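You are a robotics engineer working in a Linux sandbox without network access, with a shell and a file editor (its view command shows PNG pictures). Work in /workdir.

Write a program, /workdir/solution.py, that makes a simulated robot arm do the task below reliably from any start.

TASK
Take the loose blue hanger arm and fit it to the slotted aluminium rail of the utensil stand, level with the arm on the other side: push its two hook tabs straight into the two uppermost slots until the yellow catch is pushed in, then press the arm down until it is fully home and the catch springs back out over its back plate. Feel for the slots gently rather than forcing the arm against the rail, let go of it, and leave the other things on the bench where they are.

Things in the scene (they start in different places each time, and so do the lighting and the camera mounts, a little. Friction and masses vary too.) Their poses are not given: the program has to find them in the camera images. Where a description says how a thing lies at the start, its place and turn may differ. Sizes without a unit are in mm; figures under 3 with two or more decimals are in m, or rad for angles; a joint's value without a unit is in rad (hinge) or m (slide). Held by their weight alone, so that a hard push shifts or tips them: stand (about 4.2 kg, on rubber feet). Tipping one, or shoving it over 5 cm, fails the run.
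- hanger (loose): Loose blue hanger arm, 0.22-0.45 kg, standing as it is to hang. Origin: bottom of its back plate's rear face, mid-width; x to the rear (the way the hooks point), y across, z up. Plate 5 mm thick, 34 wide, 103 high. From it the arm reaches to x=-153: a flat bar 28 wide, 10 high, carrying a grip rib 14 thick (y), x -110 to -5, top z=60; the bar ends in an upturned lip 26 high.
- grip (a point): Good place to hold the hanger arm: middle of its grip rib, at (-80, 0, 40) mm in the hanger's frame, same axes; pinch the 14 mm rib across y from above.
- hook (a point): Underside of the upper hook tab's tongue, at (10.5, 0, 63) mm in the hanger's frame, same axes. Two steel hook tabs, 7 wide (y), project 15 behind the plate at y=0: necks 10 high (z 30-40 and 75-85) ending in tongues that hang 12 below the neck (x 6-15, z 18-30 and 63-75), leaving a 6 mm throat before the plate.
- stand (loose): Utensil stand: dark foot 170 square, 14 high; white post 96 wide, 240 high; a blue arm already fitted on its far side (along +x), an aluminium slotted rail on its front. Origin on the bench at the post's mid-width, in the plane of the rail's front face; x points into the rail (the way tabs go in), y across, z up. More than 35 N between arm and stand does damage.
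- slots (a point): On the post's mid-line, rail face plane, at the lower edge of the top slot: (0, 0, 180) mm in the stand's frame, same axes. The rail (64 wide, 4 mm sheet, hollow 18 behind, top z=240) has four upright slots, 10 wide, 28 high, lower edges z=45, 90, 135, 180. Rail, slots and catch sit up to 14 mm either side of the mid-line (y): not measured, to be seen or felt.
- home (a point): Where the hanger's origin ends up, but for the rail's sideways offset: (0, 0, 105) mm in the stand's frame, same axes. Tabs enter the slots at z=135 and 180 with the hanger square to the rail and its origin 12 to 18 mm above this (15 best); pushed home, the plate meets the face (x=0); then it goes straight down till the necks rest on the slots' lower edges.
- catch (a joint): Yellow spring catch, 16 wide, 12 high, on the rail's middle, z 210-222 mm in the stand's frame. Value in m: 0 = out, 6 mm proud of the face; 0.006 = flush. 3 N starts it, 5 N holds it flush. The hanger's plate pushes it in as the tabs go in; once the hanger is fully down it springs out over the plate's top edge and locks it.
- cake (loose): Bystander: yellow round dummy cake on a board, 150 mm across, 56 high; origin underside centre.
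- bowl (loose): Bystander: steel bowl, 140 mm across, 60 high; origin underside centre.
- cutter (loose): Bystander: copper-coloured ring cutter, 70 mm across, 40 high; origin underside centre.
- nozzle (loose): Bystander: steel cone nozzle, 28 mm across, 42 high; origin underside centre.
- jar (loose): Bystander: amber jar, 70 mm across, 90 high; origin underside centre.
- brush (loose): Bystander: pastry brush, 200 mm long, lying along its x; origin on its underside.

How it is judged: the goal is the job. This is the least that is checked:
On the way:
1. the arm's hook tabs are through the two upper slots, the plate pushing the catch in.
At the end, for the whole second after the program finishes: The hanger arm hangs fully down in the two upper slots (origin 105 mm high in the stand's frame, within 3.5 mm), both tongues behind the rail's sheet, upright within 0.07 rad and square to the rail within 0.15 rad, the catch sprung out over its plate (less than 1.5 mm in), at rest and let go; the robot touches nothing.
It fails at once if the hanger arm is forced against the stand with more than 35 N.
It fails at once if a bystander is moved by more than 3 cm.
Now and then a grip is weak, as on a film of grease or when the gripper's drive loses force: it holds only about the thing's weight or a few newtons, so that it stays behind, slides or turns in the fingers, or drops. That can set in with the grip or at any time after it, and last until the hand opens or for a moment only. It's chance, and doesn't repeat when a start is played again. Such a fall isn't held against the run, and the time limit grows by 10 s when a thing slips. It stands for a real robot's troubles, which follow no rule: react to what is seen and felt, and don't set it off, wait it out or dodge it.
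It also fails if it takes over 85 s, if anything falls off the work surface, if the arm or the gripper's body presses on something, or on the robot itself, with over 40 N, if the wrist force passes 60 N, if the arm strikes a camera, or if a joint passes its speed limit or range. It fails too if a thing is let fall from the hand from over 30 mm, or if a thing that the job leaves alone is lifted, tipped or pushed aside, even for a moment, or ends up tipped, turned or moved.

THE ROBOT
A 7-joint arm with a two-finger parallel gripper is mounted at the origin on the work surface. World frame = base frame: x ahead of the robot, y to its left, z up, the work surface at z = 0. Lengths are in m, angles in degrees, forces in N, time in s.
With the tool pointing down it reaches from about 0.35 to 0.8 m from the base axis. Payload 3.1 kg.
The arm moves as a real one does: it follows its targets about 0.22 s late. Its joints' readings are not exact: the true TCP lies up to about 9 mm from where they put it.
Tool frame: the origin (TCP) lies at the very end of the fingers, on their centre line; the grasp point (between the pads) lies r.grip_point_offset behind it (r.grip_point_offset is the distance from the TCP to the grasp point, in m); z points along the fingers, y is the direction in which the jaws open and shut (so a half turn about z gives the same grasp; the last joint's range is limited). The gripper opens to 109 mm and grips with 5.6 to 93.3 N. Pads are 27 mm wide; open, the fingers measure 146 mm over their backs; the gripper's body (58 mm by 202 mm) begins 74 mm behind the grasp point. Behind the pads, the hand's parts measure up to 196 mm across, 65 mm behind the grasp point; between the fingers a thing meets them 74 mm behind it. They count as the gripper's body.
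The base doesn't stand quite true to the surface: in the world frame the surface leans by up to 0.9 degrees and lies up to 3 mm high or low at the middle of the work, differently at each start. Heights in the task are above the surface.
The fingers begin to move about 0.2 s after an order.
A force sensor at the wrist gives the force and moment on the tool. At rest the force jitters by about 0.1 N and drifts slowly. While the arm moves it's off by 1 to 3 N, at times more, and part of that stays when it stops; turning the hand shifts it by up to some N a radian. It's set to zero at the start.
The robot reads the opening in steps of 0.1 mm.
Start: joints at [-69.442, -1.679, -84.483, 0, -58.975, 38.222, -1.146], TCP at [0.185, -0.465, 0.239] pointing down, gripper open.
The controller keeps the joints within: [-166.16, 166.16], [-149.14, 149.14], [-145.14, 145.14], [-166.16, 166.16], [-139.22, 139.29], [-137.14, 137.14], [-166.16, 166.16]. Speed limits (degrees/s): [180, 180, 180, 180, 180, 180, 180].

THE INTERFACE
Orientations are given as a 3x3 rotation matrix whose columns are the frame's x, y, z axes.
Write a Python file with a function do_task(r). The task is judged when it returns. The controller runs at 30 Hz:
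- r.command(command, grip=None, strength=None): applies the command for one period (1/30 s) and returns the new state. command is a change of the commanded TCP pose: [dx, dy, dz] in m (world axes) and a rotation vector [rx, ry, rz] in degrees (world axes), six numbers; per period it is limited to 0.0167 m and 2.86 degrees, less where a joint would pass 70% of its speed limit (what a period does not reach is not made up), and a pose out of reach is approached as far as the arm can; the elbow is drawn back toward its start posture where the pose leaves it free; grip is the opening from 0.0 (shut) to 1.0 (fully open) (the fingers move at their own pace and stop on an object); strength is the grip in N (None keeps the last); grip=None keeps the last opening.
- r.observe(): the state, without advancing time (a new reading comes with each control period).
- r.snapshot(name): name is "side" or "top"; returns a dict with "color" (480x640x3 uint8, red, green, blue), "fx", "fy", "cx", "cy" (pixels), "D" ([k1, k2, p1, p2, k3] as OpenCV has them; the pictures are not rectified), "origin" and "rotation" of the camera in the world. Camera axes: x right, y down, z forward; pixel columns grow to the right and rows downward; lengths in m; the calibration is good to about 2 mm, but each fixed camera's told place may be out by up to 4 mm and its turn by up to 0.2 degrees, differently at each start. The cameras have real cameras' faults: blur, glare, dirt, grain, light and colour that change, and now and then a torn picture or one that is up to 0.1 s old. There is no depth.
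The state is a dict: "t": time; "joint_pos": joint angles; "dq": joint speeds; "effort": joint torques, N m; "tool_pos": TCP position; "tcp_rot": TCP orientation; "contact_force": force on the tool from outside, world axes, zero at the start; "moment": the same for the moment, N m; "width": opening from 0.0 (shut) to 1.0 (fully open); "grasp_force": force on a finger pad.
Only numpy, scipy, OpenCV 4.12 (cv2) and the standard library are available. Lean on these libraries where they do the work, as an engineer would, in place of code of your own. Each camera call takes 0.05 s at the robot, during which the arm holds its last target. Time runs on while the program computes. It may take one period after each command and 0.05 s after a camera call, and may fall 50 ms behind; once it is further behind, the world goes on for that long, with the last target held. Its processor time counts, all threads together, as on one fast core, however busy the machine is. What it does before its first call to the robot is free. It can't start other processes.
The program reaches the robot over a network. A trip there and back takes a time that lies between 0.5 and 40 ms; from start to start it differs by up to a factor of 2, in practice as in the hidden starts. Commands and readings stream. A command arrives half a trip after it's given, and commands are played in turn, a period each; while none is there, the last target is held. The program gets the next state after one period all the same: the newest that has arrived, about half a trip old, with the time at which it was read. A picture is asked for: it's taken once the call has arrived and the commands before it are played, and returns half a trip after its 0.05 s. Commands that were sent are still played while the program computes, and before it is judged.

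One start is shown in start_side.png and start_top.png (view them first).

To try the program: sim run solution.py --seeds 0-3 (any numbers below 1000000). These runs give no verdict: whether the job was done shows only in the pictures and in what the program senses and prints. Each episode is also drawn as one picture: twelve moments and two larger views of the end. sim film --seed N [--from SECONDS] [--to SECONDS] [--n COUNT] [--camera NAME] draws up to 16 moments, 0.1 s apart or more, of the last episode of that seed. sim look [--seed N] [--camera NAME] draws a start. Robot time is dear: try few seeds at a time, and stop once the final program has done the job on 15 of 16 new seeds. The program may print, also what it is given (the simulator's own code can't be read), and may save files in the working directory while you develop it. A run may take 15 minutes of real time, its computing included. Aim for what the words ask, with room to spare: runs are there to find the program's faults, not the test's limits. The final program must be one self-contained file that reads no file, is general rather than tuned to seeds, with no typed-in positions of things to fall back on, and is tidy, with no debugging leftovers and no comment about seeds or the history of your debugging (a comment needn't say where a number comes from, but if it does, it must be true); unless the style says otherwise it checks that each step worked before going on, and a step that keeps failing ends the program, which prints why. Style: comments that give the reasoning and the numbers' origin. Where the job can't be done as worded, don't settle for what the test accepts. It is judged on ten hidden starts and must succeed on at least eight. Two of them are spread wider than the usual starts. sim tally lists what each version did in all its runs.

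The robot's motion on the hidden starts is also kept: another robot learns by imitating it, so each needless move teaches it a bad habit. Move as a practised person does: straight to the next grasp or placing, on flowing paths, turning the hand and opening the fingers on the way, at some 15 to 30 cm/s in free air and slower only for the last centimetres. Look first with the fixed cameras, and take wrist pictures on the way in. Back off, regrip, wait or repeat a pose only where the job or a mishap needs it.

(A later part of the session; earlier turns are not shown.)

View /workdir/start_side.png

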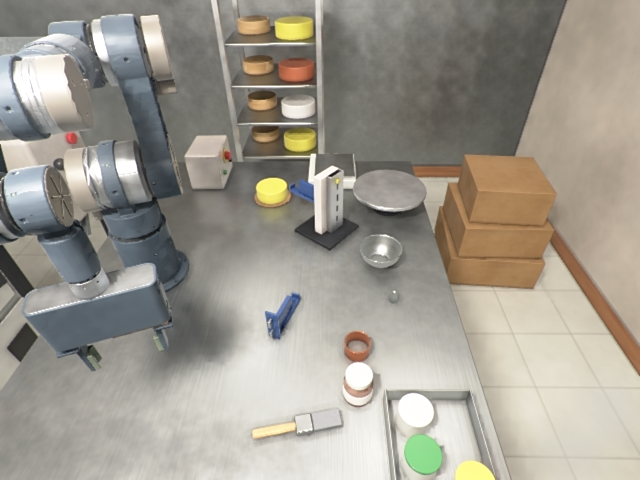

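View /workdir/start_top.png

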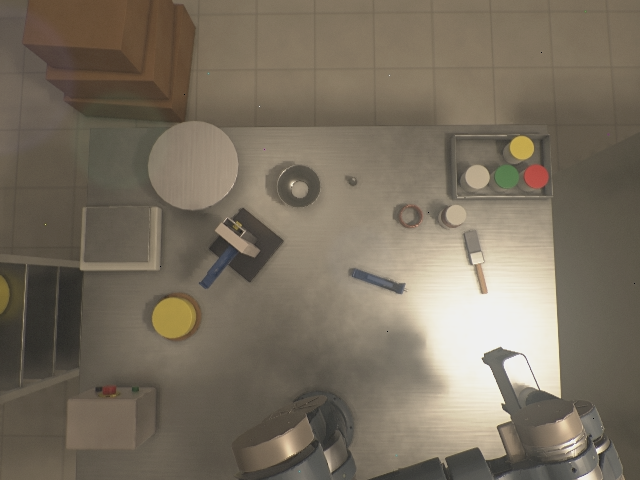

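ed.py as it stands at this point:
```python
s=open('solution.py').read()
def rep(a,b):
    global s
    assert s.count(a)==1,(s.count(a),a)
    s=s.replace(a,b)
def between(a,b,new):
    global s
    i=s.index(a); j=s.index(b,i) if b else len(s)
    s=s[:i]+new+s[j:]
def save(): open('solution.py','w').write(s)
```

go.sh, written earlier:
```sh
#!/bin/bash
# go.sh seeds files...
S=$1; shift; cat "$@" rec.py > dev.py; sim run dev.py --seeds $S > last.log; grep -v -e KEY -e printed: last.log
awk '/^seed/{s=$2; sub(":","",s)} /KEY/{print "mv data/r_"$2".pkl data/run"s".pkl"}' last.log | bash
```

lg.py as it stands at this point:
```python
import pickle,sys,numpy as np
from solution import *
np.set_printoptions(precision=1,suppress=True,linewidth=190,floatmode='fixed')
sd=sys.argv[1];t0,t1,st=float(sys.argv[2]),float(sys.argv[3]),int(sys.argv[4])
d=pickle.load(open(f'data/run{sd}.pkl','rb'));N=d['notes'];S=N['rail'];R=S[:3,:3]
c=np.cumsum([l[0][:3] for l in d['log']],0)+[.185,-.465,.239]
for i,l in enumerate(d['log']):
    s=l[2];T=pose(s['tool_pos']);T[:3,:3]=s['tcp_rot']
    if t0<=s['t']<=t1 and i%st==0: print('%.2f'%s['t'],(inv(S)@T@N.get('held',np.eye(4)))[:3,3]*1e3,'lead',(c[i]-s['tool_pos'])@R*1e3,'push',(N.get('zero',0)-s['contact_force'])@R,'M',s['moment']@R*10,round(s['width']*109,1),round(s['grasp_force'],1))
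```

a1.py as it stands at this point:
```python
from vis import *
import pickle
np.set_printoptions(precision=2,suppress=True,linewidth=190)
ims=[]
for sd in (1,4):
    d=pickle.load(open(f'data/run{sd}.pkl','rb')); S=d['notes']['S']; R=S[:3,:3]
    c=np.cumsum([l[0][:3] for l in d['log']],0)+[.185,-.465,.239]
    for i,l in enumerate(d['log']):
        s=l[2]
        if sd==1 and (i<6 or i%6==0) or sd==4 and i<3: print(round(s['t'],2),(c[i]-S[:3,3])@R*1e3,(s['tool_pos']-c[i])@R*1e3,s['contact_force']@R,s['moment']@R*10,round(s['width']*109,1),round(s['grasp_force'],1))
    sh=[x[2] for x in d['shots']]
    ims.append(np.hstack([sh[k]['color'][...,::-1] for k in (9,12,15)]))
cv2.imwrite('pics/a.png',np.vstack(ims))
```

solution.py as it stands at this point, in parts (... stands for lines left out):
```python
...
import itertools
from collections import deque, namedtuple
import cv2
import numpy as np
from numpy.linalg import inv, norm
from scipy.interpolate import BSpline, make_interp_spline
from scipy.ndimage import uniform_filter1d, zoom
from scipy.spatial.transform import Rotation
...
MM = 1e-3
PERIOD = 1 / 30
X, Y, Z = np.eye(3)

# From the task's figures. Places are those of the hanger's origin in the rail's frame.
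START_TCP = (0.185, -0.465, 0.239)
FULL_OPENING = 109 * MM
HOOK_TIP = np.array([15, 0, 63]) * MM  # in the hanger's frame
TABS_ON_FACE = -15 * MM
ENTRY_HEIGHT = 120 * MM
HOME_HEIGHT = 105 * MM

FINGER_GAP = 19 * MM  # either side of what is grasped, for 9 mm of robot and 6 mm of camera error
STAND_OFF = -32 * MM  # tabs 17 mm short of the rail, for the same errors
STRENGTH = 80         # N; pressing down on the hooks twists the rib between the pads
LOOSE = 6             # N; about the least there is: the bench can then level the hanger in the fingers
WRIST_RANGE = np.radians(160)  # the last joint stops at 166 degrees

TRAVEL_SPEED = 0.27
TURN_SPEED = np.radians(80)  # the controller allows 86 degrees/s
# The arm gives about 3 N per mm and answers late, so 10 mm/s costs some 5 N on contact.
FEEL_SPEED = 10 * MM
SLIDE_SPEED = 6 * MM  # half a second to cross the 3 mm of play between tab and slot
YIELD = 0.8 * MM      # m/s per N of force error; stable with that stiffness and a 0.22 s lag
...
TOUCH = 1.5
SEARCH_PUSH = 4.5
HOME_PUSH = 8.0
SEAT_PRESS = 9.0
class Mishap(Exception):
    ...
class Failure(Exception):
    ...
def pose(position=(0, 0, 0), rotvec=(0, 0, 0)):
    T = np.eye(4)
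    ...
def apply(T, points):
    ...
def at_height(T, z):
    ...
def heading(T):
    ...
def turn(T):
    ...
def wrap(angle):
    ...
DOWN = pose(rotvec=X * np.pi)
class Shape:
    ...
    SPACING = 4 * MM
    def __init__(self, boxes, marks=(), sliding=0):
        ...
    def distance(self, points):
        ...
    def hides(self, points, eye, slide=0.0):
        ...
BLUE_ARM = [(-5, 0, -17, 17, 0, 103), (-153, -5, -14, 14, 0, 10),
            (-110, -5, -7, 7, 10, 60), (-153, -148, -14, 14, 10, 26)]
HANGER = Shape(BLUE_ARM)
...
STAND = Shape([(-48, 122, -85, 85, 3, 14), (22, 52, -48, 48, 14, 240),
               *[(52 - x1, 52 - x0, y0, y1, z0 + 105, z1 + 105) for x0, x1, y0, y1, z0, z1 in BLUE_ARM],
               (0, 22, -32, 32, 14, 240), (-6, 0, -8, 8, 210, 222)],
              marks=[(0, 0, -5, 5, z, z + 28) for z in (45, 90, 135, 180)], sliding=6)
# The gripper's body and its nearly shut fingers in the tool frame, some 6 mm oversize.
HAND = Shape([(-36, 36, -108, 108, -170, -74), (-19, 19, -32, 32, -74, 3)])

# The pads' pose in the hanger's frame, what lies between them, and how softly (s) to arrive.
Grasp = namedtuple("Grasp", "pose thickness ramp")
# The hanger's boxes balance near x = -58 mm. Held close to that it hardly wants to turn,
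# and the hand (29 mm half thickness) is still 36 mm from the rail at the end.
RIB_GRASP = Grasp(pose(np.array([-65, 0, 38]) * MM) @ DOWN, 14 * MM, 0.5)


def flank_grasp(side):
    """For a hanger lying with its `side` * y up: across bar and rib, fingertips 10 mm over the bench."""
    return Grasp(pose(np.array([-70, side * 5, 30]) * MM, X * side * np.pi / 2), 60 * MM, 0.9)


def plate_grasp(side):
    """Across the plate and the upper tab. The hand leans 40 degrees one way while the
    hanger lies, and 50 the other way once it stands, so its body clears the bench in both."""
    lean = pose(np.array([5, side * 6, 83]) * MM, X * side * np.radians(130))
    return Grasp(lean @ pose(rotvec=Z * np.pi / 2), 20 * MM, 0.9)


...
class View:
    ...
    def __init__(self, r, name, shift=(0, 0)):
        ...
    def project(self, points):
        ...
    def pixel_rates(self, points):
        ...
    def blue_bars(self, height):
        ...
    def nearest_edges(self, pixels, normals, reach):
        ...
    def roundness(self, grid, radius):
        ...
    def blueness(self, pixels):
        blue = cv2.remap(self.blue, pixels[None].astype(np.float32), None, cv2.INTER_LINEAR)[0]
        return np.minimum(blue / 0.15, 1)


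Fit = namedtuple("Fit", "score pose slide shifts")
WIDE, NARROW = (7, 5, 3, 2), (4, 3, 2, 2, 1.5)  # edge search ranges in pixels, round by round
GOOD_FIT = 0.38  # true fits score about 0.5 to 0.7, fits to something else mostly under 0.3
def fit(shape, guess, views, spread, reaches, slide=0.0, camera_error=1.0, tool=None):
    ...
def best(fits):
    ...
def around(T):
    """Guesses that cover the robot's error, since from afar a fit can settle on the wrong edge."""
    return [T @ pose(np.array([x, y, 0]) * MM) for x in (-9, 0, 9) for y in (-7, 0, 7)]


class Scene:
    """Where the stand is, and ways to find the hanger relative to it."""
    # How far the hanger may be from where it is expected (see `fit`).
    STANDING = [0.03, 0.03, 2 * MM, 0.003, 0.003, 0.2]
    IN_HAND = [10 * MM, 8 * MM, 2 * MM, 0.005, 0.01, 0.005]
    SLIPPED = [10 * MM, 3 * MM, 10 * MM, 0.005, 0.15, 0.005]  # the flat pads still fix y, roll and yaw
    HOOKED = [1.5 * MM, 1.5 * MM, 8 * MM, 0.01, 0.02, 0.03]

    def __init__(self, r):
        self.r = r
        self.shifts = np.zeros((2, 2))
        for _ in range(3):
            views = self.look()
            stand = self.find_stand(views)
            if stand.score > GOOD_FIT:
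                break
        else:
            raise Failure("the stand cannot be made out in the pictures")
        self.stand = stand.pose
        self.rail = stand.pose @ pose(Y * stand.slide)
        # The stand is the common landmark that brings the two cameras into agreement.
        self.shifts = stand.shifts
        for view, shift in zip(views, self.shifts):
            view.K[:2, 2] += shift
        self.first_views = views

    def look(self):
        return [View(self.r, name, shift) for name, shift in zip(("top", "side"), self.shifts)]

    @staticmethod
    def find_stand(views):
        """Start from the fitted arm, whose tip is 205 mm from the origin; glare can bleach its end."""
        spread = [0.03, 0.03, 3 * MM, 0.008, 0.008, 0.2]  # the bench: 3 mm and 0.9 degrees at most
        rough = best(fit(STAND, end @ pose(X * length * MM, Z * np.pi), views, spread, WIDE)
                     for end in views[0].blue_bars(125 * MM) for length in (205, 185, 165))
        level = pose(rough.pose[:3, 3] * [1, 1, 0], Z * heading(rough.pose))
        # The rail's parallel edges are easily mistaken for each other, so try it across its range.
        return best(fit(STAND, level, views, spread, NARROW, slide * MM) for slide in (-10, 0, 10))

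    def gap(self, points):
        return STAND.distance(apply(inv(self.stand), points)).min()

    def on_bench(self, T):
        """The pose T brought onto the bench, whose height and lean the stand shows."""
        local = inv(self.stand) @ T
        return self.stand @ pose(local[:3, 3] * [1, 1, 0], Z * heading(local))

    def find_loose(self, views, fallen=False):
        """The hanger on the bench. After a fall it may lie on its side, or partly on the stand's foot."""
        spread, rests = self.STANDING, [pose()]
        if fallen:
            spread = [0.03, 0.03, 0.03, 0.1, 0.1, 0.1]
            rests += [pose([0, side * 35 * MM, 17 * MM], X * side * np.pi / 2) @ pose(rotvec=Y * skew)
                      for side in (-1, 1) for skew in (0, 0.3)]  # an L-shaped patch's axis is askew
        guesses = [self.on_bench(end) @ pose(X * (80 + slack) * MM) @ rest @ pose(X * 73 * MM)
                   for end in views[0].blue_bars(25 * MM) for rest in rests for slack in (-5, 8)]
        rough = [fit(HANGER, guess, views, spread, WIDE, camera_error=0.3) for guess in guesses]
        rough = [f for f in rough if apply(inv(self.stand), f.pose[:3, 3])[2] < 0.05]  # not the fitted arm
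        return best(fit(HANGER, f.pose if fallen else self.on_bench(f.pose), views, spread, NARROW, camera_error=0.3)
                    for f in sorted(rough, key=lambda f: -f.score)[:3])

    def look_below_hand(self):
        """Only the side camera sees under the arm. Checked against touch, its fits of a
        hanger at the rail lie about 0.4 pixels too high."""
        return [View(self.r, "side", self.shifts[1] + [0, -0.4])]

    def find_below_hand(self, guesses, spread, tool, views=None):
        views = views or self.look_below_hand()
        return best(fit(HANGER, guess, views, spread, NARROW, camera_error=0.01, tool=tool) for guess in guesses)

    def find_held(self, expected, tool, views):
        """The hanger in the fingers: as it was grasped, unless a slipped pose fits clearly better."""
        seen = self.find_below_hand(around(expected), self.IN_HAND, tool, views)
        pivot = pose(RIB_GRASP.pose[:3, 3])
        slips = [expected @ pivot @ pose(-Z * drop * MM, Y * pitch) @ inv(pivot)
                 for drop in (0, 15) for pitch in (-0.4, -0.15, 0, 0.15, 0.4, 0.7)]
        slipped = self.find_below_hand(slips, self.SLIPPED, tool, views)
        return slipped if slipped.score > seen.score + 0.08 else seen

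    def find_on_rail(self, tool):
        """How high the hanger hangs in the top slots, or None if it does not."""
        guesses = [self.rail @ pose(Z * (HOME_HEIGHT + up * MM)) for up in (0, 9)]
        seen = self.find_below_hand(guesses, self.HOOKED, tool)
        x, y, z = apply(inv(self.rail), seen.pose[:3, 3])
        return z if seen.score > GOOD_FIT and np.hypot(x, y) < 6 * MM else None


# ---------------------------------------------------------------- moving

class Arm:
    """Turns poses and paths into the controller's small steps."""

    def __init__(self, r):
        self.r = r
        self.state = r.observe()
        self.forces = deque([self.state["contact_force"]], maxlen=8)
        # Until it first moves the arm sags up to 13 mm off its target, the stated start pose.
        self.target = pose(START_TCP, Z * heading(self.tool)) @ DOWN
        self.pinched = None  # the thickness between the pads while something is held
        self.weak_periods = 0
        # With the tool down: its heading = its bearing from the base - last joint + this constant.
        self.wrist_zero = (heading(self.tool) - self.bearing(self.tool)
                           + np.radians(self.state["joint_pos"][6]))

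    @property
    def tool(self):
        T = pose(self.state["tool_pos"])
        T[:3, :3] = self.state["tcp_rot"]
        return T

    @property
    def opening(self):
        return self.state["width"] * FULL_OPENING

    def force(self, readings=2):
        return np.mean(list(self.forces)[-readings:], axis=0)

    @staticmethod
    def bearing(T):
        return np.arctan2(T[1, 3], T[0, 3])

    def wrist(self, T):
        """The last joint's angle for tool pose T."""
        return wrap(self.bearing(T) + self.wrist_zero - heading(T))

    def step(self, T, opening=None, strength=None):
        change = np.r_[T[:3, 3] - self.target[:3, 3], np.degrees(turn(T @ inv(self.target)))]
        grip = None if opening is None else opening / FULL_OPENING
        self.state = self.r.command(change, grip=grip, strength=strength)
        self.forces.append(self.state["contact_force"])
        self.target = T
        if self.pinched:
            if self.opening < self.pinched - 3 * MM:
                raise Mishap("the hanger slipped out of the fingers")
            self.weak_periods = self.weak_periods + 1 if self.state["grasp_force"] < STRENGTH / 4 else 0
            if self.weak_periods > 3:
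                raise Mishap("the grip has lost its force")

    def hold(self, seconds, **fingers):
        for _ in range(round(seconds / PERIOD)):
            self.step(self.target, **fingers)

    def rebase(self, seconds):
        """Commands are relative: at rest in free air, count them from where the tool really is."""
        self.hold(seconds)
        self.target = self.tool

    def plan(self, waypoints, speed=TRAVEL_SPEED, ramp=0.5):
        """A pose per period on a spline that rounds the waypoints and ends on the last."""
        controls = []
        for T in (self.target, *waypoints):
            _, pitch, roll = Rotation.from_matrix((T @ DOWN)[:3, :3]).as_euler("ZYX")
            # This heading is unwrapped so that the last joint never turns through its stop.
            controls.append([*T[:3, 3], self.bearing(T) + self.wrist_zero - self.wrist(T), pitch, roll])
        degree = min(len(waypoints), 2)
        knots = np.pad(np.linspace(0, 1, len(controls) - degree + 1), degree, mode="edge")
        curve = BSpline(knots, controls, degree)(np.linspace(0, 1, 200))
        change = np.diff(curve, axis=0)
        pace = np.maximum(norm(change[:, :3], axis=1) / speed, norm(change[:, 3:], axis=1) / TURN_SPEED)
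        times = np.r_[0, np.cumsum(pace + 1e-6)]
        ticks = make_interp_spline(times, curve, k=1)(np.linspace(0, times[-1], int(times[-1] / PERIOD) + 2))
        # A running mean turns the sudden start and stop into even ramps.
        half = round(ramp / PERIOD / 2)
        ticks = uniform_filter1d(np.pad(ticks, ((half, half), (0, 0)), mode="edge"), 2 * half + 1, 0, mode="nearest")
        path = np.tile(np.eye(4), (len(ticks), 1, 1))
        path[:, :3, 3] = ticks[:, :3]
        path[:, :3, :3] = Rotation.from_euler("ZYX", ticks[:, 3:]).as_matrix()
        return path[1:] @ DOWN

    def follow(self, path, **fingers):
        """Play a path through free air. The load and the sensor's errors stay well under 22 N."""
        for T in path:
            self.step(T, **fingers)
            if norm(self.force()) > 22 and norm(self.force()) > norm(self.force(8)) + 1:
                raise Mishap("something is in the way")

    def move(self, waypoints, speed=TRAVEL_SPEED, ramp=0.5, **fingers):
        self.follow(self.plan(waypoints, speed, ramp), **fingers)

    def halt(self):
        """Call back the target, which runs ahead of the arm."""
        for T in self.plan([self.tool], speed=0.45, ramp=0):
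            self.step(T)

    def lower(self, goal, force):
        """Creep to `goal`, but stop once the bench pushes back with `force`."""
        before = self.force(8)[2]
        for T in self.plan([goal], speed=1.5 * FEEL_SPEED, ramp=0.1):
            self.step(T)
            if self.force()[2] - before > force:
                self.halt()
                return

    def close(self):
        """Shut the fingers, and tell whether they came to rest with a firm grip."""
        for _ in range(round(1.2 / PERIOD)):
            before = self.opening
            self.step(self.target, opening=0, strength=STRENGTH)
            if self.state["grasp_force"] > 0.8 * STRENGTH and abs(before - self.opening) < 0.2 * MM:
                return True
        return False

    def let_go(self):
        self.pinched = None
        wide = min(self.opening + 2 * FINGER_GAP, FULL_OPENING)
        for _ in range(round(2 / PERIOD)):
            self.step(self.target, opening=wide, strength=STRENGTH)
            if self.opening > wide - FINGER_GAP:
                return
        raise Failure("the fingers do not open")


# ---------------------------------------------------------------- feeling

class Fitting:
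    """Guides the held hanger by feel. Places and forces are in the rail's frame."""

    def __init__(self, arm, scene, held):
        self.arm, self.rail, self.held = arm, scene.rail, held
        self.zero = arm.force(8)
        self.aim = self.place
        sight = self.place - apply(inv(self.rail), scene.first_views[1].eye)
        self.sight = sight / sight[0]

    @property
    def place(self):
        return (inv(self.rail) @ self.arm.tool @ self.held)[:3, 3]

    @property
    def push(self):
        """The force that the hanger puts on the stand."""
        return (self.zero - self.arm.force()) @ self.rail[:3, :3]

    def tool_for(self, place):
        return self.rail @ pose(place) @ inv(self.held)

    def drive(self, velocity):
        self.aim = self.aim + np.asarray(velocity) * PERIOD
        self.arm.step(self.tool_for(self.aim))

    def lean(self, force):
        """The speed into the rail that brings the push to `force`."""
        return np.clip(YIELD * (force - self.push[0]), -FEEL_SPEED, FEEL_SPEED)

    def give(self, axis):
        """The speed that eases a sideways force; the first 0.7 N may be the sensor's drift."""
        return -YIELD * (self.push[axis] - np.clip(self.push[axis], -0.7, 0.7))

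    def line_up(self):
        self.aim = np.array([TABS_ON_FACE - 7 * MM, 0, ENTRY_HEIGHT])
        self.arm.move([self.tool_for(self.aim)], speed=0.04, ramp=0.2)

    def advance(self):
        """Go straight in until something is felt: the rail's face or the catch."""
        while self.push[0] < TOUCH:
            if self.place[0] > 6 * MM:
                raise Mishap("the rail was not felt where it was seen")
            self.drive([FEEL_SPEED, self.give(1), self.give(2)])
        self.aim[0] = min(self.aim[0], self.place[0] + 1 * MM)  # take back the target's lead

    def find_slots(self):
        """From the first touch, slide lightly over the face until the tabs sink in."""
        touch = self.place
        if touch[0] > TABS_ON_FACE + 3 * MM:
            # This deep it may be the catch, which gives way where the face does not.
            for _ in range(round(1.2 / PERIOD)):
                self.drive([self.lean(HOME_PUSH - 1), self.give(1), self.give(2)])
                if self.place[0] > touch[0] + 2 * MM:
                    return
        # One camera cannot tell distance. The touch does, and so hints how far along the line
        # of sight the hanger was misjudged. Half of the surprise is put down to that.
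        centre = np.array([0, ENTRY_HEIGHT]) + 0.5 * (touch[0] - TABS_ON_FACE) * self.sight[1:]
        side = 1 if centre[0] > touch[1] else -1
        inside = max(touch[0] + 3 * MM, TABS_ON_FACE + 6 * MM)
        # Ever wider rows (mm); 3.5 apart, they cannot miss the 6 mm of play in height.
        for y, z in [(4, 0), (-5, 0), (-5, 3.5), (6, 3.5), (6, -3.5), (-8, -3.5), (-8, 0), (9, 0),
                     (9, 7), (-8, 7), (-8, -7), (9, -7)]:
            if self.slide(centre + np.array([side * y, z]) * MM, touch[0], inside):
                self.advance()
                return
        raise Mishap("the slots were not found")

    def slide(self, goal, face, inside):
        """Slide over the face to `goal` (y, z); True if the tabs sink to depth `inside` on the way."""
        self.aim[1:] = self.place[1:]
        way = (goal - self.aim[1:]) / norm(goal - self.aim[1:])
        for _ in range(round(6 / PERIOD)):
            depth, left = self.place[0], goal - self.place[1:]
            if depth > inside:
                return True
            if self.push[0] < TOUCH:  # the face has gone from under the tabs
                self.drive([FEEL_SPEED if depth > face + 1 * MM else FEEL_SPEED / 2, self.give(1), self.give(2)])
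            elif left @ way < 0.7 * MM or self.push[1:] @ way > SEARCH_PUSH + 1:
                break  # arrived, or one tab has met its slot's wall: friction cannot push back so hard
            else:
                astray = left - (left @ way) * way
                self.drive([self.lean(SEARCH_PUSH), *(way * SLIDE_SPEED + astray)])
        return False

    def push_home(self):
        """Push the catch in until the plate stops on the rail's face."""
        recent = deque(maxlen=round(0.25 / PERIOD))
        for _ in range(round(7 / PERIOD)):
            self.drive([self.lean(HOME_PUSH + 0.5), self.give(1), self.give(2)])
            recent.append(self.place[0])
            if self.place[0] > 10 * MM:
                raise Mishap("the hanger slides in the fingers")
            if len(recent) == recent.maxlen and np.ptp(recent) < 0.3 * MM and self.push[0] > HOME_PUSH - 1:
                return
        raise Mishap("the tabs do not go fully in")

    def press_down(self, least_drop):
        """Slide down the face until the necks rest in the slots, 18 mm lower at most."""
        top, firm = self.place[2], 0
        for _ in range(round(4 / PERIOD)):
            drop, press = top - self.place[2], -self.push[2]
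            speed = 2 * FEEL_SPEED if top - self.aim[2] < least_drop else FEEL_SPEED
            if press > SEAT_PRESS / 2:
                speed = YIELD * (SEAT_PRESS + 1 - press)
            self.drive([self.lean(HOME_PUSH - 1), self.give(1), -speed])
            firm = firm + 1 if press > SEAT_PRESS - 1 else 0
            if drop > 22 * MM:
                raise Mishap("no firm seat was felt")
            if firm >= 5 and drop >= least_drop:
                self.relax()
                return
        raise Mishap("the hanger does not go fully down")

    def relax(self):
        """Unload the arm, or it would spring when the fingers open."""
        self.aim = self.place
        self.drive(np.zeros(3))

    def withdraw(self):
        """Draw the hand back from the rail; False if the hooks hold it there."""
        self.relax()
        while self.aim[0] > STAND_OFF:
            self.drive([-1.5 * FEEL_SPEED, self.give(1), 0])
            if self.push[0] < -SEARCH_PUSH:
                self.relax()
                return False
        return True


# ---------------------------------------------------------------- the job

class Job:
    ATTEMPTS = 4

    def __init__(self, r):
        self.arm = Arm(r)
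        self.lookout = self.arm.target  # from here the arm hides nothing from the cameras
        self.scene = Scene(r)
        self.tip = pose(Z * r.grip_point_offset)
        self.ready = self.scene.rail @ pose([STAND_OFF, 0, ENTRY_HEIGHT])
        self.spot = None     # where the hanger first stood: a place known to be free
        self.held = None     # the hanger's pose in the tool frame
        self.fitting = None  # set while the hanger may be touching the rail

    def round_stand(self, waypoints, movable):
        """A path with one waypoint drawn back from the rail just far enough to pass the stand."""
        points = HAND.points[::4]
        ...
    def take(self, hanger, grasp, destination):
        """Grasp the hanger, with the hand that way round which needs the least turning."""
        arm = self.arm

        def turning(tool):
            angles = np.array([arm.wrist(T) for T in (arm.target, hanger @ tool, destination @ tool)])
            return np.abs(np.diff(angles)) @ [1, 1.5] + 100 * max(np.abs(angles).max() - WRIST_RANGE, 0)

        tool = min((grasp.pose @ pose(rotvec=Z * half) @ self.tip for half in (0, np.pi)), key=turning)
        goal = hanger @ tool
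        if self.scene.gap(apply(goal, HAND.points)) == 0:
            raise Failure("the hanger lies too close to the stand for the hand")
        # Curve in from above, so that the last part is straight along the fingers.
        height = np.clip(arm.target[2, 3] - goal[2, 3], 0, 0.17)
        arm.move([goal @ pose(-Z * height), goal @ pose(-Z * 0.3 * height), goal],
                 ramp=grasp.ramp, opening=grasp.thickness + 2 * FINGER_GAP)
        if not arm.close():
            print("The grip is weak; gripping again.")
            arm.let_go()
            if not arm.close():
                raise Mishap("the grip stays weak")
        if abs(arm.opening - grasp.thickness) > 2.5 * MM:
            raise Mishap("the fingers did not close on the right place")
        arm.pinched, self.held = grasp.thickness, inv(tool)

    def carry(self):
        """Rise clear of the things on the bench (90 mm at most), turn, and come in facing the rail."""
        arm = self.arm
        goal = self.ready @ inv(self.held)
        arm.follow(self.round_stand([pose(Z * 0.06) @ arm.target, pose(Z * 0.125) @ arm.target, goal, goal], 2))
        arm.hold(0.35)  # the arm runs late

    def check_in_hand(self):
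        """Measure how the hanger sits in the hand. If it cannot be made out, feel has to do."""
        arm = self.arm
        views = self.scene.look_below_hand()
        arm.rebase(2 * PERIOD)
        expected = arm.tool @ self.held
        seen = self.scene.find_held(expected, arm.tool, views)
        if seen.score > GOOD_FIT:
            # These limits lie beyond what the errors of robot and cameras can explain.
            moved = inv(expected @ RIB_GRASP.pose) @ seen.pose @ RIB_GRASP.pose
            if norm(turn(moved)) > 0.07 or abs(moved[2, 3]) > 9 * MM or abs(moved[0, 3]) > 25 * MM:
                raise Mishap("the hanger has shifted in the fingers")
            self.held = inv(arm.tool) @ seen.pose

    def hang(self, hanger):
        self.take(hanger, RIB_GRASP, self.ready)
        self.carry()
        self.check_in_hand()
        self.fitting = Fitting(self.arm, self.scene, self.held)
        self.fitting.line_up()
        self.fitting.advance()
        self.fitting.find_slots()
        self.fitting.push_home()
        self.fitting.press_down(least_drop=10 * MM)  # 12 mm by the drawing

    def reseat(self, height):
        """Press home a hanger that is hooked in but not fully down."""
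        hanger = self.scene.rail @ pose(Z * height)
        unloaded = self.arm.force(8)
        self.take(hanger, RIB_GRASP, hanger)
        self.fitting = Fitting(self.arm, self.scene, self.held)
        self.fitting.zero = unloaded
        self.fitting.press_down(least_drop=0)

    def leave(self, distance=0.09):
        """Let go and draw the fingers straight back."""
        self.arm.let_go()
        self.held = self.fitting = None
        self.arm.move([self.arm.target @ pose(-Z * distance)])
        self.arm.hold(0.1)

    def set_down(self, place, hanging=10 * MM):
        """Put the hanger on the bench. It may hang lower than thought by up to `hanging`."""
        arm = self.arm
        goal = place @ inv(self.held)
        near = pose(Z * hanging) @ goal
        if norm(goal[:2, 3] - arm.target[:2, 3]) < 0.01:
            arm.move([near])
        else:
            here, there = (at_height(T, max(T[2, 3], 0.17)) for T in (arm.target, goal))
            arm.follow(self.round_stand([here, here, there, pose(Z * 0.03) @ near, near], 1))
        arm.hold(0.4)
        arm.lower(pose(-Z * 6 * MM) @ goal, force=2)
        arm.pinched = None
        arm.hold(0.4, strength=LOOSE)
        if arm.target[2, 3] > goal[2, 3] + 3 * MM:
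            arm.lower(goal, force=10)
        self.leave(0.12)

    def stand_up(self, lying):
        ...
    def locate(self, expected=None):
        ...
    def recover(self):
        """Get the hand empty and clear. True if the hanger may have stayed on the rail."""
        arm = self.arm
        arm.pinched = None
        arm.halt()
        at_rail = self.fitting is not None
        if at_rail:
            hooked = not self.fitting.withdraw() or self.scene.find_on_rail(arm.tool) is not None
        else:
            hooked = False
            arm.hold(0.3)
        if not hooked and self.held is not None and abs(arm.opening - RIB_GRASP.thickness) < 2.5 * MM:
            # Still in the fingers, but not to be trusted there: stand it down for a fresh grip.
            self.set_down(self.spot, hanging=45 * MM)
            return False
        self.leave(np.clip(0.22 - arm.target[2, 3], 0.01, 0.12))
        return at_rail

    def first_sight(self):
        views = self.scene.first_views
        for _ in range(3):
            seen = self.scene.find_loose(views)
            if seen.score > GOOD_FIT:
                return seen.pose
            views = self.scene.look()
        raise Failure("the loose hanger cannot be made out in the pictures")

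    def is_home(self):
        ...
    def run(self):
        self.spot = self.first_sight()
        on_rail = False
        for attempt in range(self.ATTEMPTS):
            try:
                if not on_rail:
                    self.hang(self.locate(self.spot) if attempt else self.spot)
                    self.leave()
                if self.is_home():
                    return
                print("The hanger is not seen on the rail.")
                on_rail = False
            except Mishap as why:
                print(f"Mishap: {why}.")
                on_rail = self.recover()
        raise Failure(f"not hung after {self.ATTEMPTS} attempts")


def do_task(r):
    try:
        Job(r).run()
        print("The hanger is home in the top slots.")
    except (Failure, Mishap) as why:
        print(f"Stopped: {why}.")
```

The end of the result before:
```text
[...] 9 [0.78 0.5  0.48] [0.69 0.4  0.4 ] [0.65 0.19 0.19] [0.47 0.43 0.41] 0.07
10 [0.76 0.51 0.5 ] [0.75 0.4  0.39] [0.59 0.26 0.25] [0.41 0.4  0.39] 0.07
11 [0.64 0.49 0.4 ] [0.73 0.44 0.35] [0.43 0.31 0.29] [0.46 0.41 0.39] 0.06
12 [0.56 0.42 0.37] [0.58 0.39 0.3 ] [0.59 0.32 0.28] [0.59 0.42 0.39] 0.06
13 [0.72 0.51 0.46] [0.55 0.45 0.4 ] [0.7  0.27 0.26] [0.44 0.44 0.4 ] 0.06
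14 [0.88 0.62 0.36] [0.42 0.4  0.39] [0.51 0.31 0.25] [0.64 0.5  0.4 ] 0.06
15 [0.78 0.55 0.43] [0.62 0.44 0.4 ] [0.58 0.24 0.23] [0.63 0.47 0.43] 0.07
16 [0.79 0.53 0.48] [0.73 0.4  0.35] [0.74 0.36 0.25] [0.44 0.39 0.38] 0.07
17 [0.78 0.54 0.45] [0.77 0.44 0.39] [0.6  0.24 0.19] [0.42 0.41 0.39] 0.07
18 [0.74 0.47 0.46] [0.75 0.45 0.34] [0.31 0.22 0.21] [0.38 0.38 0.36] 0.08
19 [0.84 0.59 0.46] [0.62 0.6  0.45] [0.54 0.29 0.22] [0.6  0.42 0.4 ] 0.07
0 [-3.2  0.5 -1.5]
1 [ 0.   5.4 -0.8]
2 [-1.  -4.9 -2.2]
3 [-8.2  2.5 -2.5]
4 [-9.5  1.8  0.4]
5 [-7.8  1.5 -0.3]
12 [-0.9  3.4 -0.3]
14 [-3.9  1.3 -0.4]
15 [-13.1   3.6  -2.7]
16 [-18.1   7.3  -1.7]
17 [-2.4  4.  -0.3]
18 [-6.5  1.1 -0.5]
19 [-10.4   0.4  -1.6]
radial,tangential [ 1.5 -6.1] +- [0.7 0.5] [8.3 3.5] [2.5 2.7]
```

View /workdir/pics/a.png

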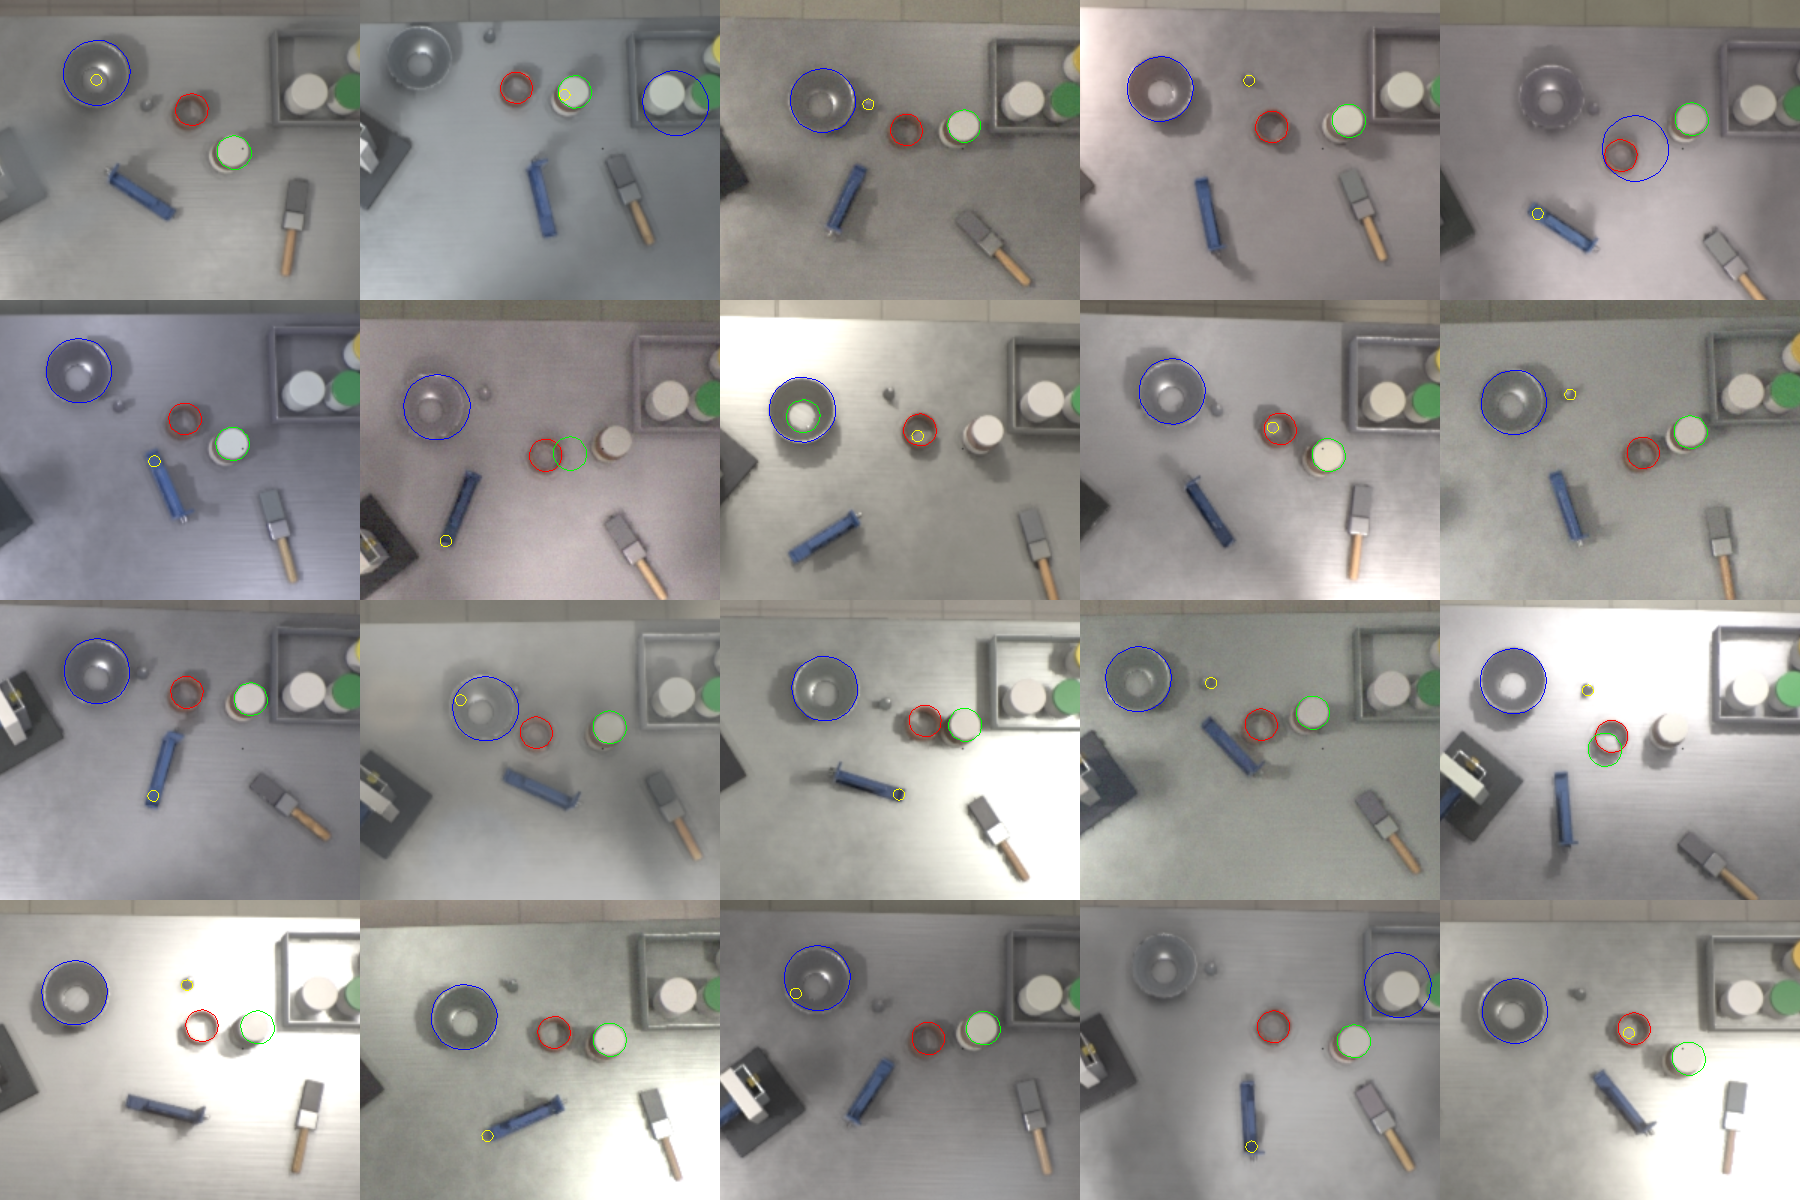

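```bash
cd /workdir; python3 - <<'E'
from ed import *
between("# The pads' pose in the hanger's frame","def flank_grasp",'''# Rim radius and height of the cutter, the jar and the bowl: the things a finger could land on.
RIMS = np.array([(35, 40), (35, 90), (70, 60)]) * MM
Bystander = namedtuple("Bystander", "top radius")  # `top` is the centre of the rim

# The pads' pose in the hanger's frame, what lies between them, the gap on either side of it
# while the fingers are open, and the time in s taken to speed up and to slow down on the way.
Grasp = namedtuple("Grasp", "pose thickness gap ramp")


def rib_grasp(hanger, bystanders):
    """The grasp on the rib that keeps the fingers clear of the hanger's neighbours.

    The hanger's boxes balance near x = -58 mm. Held at -65 it hardly wants to turn, and the
    hand (29 mm half thickness) stays 36 mm from the rail. Where a neighbour leaves less than
    12 mm of room, the grasp moves along the rib, opens less, or stays above the neighbour.
    """
    rims = [(apply(inv(hanger), b.top) / MM, b.radius / MM) for b in bystanders]

    def merit(choice):
        x, z, gap = choice
        room = min(12, gap + 3)  # knocking the rib is the lesser evil
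        for (bx, by, top), radius in rims:
            # A finger is 27 mm wide and 18.5 thick, and ends 11.5 below the grasp point.
            beside = np.hypot(max(abs(bx - x) - 13.5, 0), max(abs(by) - (7 + gap + 18.5), 0)) - radius
            room = min(room, max(beside, 2 * (z - 11.5 - top)))  # heights are known about twice as well
        return room - 0.03 * abs(x + 65) - 0.15 * (z - 39) + 0.1 * gap

    x, z, gap = max(itertools.product((-65, -56, -48, -74, -83, -92), (39, 54, 57), (FINGER_GAP / MM, 15, 12, 9, 6)),
                    key=merit)
    return Grasp(pose(np.array([x, 0, z]) * MM) @ DOWN, RIB, gap * MM, 0.5 if gap > 12 else 0.9)


''')
rep("60 * MM, 0.9)","60 * MM, FINGER_GAP, 0.9)");rep("20 * MM, 0.9)","20 * MM, FINGER_GAP, 0.9)")
rep("HOOK_TIP = ","RIB = 14 * MM\nHOOK_TIP = ")
rep("WRIST_RANGE = ","BASE_ERROR = 0.01     # measured by touch: the hand stands this angle to the right of its reading\nWRIST_RANGE = ")
rep("RIB_GRASP.thickness","RIB")
rep("pivot = pose(RIB_GRASP.pose[:3, 3])","pivot = pose(grasp.pose[:3, 3])")
rep("def find_held(self, expected, tool, views)","def find_held(self, expected, grasp, tool, views)")
rep("find_held(expected, arm.tool","find_held(expected, self.grasp, arm.tool")
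rep("inv(expected @ RIB_GRASP.pose) @ seen.pose @ RIB_GRASP.pose","inv(expected @ self.grasp.pose) @ seen.pose @ self.grasp.pose")
rep('''        self.take(hanger, RIB_GRASP, self.ready)
''','''        self.take(hanger, rib_grasp(hanger, self.bystanders), self.ready)
''')
rep("self.take(hanger, RIB_GRASP, hanger)","self.take(hanger, rib_grasp(hanger, []), hanger)")
rep('''    def look_below_hand''','''    @staticmethod
    def find_bystanders(views, hanger):
        """The round things within 0.3 m of the hanger. Only at a rim's true height do both cameras agree."""
        steps = np.linspace(-0.3, 0.3, 201)
        found = []
        for radius, height in RIMS:
            grid = hanger[:3, 3] + np.dstack(np.meshgrid(steps, steps, [height]))
            score = np.mean([view.roundness(grid, radius - 1 * MM) for view in views], axis=0)
            peaks = (score == cv2.dilate(score, np.ones((15, 15)))) & (score > max(0.4, 0.85 * score.max()))
            found += [Bystander(top, radius) for top in grid[peaks]]
        return found

    def look_below_hand''')
rep("about 0.4 pixels","about 0.3 pixels");rep("[0, -0.4]","[0, -0.3]")
rep("return np.minimum(blue / 0.15, 1)","return np.clip(blue / 0.12, 0.25, 1)  # glare can bleach the blue, so never quite rule an edge out")
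rep('''            if self.weak_periods > 3:
                raise''','''            if self.wary and self.weak_periods > 3:
                raise''')
rep("< STRENGTH / 4","< 0.6 * STRENGTH")
rep("        self.weak_periods = 0\n","        self.wary = False    # whether a sagging grip is reason enough to break off\n        self.weak_periods = 0\n")
rep('''+ 1:
                raise Mishap("something''','''+ 1:
                self.halt()
                raise Mishap("something''')
rep("def let_go(self):","def let_go(self, gap):")
rep("self.opening + 2 * FINGER_GAP","max(self.opening, RIB) + 2 * gap");rep("wide - FINGER_GAP","wide - gap")
rep('''    def wrist(self''','''    @staticmethod
    def corrected(T):
        """The pose to ask for so that the tool gets to T, where no camera guides it."""
        return pose(BASE_ERROR * np.cross(Z, T[:3, 3])) @ T

    def wrist(self''')
rep("goal = hanger @ tool\n","goal = arm.corrected(hanger @ tool)\n")
rep("goal = place @ inv(self.held)","goal = arm.corrected(place @ inv(self.held))")
rep("        # Curve in from above","        self.grasp = grasp\n        # Curve in from above")
rep("grasp.thickness + 2 * FINGER_GAP","grasp.thickness + 2 * grasp.gap")
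rep("            arm.let_go()\n","            arm.let_go(grasp.gap)\n")
rep("self.arm.let_go()","self.arm.let_go(self.grasp.gap)")
rep("arm.pinched, self.held = grasp.thickness, inv(tool)","arm.pinched, arm.wary, self.held = grasp.thickness, True, inv(tool)")
rep("        self.held = None     #","        self.bystanders = []\n        self.grasp = None\n        self.held = None     #")
rep('''        arm.follow(self.round_stand([pose(Z * 0.06) @ arm.target, pose(Z * 0.125) @ arm.target, goal, goal], 2))
''','''        # The hanger sweeps up to 110 mm round the fingers as it turns.
        tallest = max((b.top[2] for b in self.bystanders if norm(b.top[:2] - arm.target[:2, 3]) < b.radius + 0.14),
                      default=0.04)
        rise = [pose(Z * up) @ arm.target for up in (tallest + 0.03, max(tallest + 0.06, 0.125))]
        arm.follow(self.round_stand([*rise, goal, goal], 2))
''')
rep("Rise clear of the things on the bench (90 mm at most), turn","Rise clear of the things on the bench, turn")
rep('''        self.fitting.push_home()
''','''        self.arm.wary = False  # with the tabs in, going on is safer than going back
        self.fitting.push_home()
''')
rep('''        if norm(goal[:2, 3] - arm.target[:2, 3]) < 0.01:
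            arm.move([near])
        else:
''','''        if norm(goal[:2, 3] - arm.target[:2, 3]) < 0.01 and norm(turn(inv(goal) @ arm.target)) < 0.1:
            arm.move([at_height(near, min(near[2, 3], arm.target[2, 3]))])
        else:
''')
rep('''        arm.pinched = None
        arm.halt()
        at_rail''','''        arm.pinched, arm.wary = None, False
        at_rail''')
rep('''        if not hooked and self.held is not None and abs(arm.opening - RIB) < 2.5 * MM:
            # Still in the fingers, but not to be trusted there: stand it down for a fresh grip.
''','''        self.fitting = None
        if not hooked and self.held is not None and abs(arm.opening - self.grasp.thickness) < 2.5 * MM:
            # Still in the fingers, but not to be trusted there: put it back for a fresh grip.
            arm.pinched = self.grasp.thickness
''')
rep("self.set_down(self.spot, hanging=45 * MM)","self.set_down(self.spot if self.grasp.thickness == RIB else self.taken_from, hanging=45 * MM)")
rep("        self.grasp = grasp\n","        self.grasp, self.taken_from = grasp, hanger\n")
rep("        self.grasp = None\n","        self.grasp = self.taken_from = None\n")
rep('''            if seen.score > GOOD_FIT:
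                return seen.pose
            views''','''            if seen.score > GOOD_FIT:
                return seen.pose, self.scene.find_bystanders(views, seen.pose)
            views''')
between("        self.spot = self.first_sight()","def do_task",'''        self.spot, self.bystanders = self.first_sight()
        troubled = False
        for attempt in range(self.ATTEMPTS):
            try:
                if not (troubled and self.recover() and self.is_home()):
                    self.hang(self.locate(self.spot) if attempt else self.spot)
                    self.leave()
                    if not self.is_home():
                        raise Mishap("the hanger is not seen on the rail")
                return
            except Mishap as why:
                print(f"Mishap: {why}.")
                troubled = True
        self.recover()
        raise Failure(f"not hung after {self.ATTEMPTS} attempts")


''')
rep("        troubled = False\n","");rep("                troubled = True\n","");rep("troubled and","attempt and")
rep("ATTEMPTS = 4","ATTEMPTS = 5")
save()
E
cat >> trace.py <<'E'
_rg=rib_grasp
def rib_grasp(h,b):
    g=_rg(h,b); print('  grasp',g.pose[:3,3]*1e3,g.gap*1e3,[apply(inv(h),x.top)*1e3 for x in b if norm(x.top-apply(h,-X*.07))<.13+x.radius]); return g
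E
cat > chk.py <<'E'
import pickle,sys,cv2,numpy as np
ims=[]
for sd in sys.argv[1:]:
    d=pickle.load(open(f'data/run{sd}.pkl','rb'));S=[x[2]['color'] for x in d['shots'] if x[0]=='side']
    p=[]
    for im in (np.median(S[:3],0),np.median(S[-3:],0)):
        im=im[150:450,235:470,::-1]; p.append(np.clip(im*min(140/im.mean(),2),0,255).astype(np.uint8))
    im=np.hstack(p).copy(); cv2.putText(im,sd,(3,295),0,.6,(0,0,255),2); ims.append(im)
while len(ims)%4: ims.append(ims[0]*0)
cv2.imwrite('pics/a.png',np.vstack([np.hstack(ims[k:k+4]) for k in range(0,len(ims),4)]))
E
./go.sh 13 solution.py trace.py; ./go.sh 11 solution.py trace.py injC.py; python3 chk.py 11 12 13 14 15 16 17 18
```

View /workdir/pics/a.png

```text
seed 13: ran (16.34 s, 0.65 s of it while the program computed)
  peaks (forces smoothed over 0.04 s; joint_speed as a share of its limit): {'wrist_N': 10.45, 'joint_speed': 0.5}
      find_loose t=0.9 0.51 [-276.1  203.1   -0.7] [97.5 -0.   0. ] stand [597.4 131.8   0.2] 124
      grasp [-92.   0.  39.] 9.000000000000002 [array([-62.8,  77.5,  41. ])]
      take t=4.9 w=13.6 [-12.  38. -65.  -0. -39.  39. -55.] [ 1.2 -0.7  0.5]
      find_below_hand t=7.7 0.52 [-32.5  -0.4 120.6] [-0.  -0.1 -0. ] 
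      find_below_hand t=7.8 0.53 [-31.5  -0.4 122.6] [ 0.  -1.4 -0. ] 
      advance  t=10.0 [ -6.4  -0.5 119.1] [ 2.1 -0.1 -0.5]
      push_home  t=12.0 [ -0.2  -0.5 119. ] [ 7.  -0.6  1.2]
      press_down  t=13.5 [  0.3  -1.  105.8] [  5.6  -1.7 -12.2]
      find_below_hand t=15.0 0.53 [ -0.6  -0.4 105.6] [-0.1 -1.  -0.1] 
    The hanger is home in the top slots.
seed 13 drawn, picture: /workdir/pics/film_37_13.png
1 run
seed 11: ran (24.67 s, 0.73 s of it while the program computed)
  peaks (forces smoothed over 0.04 s; joint_speed as a share of its limit): {'wrist_N': 10.76, 'joint_speed': 0.64}
      find_loose t=0.9 0.63 [-207.5  336.9   -0.6] [101.9  -0.   -0. ] stand [568.7 117.4  -0.1] 143
      grasp [-65.   0.  39.] 19.0 [array([-128.5,  105.7,   39.8])]
      take t=4.2 w=13.6 [-21.  24. -82.  -0. -44.  30. -86.] [0.5 1.3 4.6]
    Mishap: test topple.
      find_below_hand t=10.2 0.63 [-205.6  338.4   -1.1] [99.8 -0.1 -0. ] 
      grasp [-65.   0.  39.] 19.0 [array([-133.3,  103.2,   40.4])]
      take t=12.0 w=13.6 [-21.  26. -79.  -0. -50.  25. -84.] [0.5 1.5 6.8]
      find_below_hand t=14.8 0.59 [-34.9   3.8 119.2] [-0.  -0.1 -0.1] 
      find_below_hand t=14.9 0.52 [-31.6  -0.4 125.6] [-0.  -5.1 -0.1] 
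      advance  t=16.7 [-12.8  -0.5 119.6] [ 1.8 -0.1  0.3]
      advance  t=18.3 [ -4.   -4.7 118.4] [ 2.3 -0.4  0.4]
      push_home  t=20.1 [  2.3  -4.4 118.4] [7.  0.4 0.9]
      press_down  t=21.7 [  2.7  -4.6 103.9] [  4.5  -1.3 -13.7]
      find_below_hand t=23.3 0.60 [ -0.2  -0.3 105.7] [-0.1 -0.7  0.1] 
    The hanger is home in the top slots.
seed 11 drawn, picture: /workdir/pics/film_38_11.png
1 run
```

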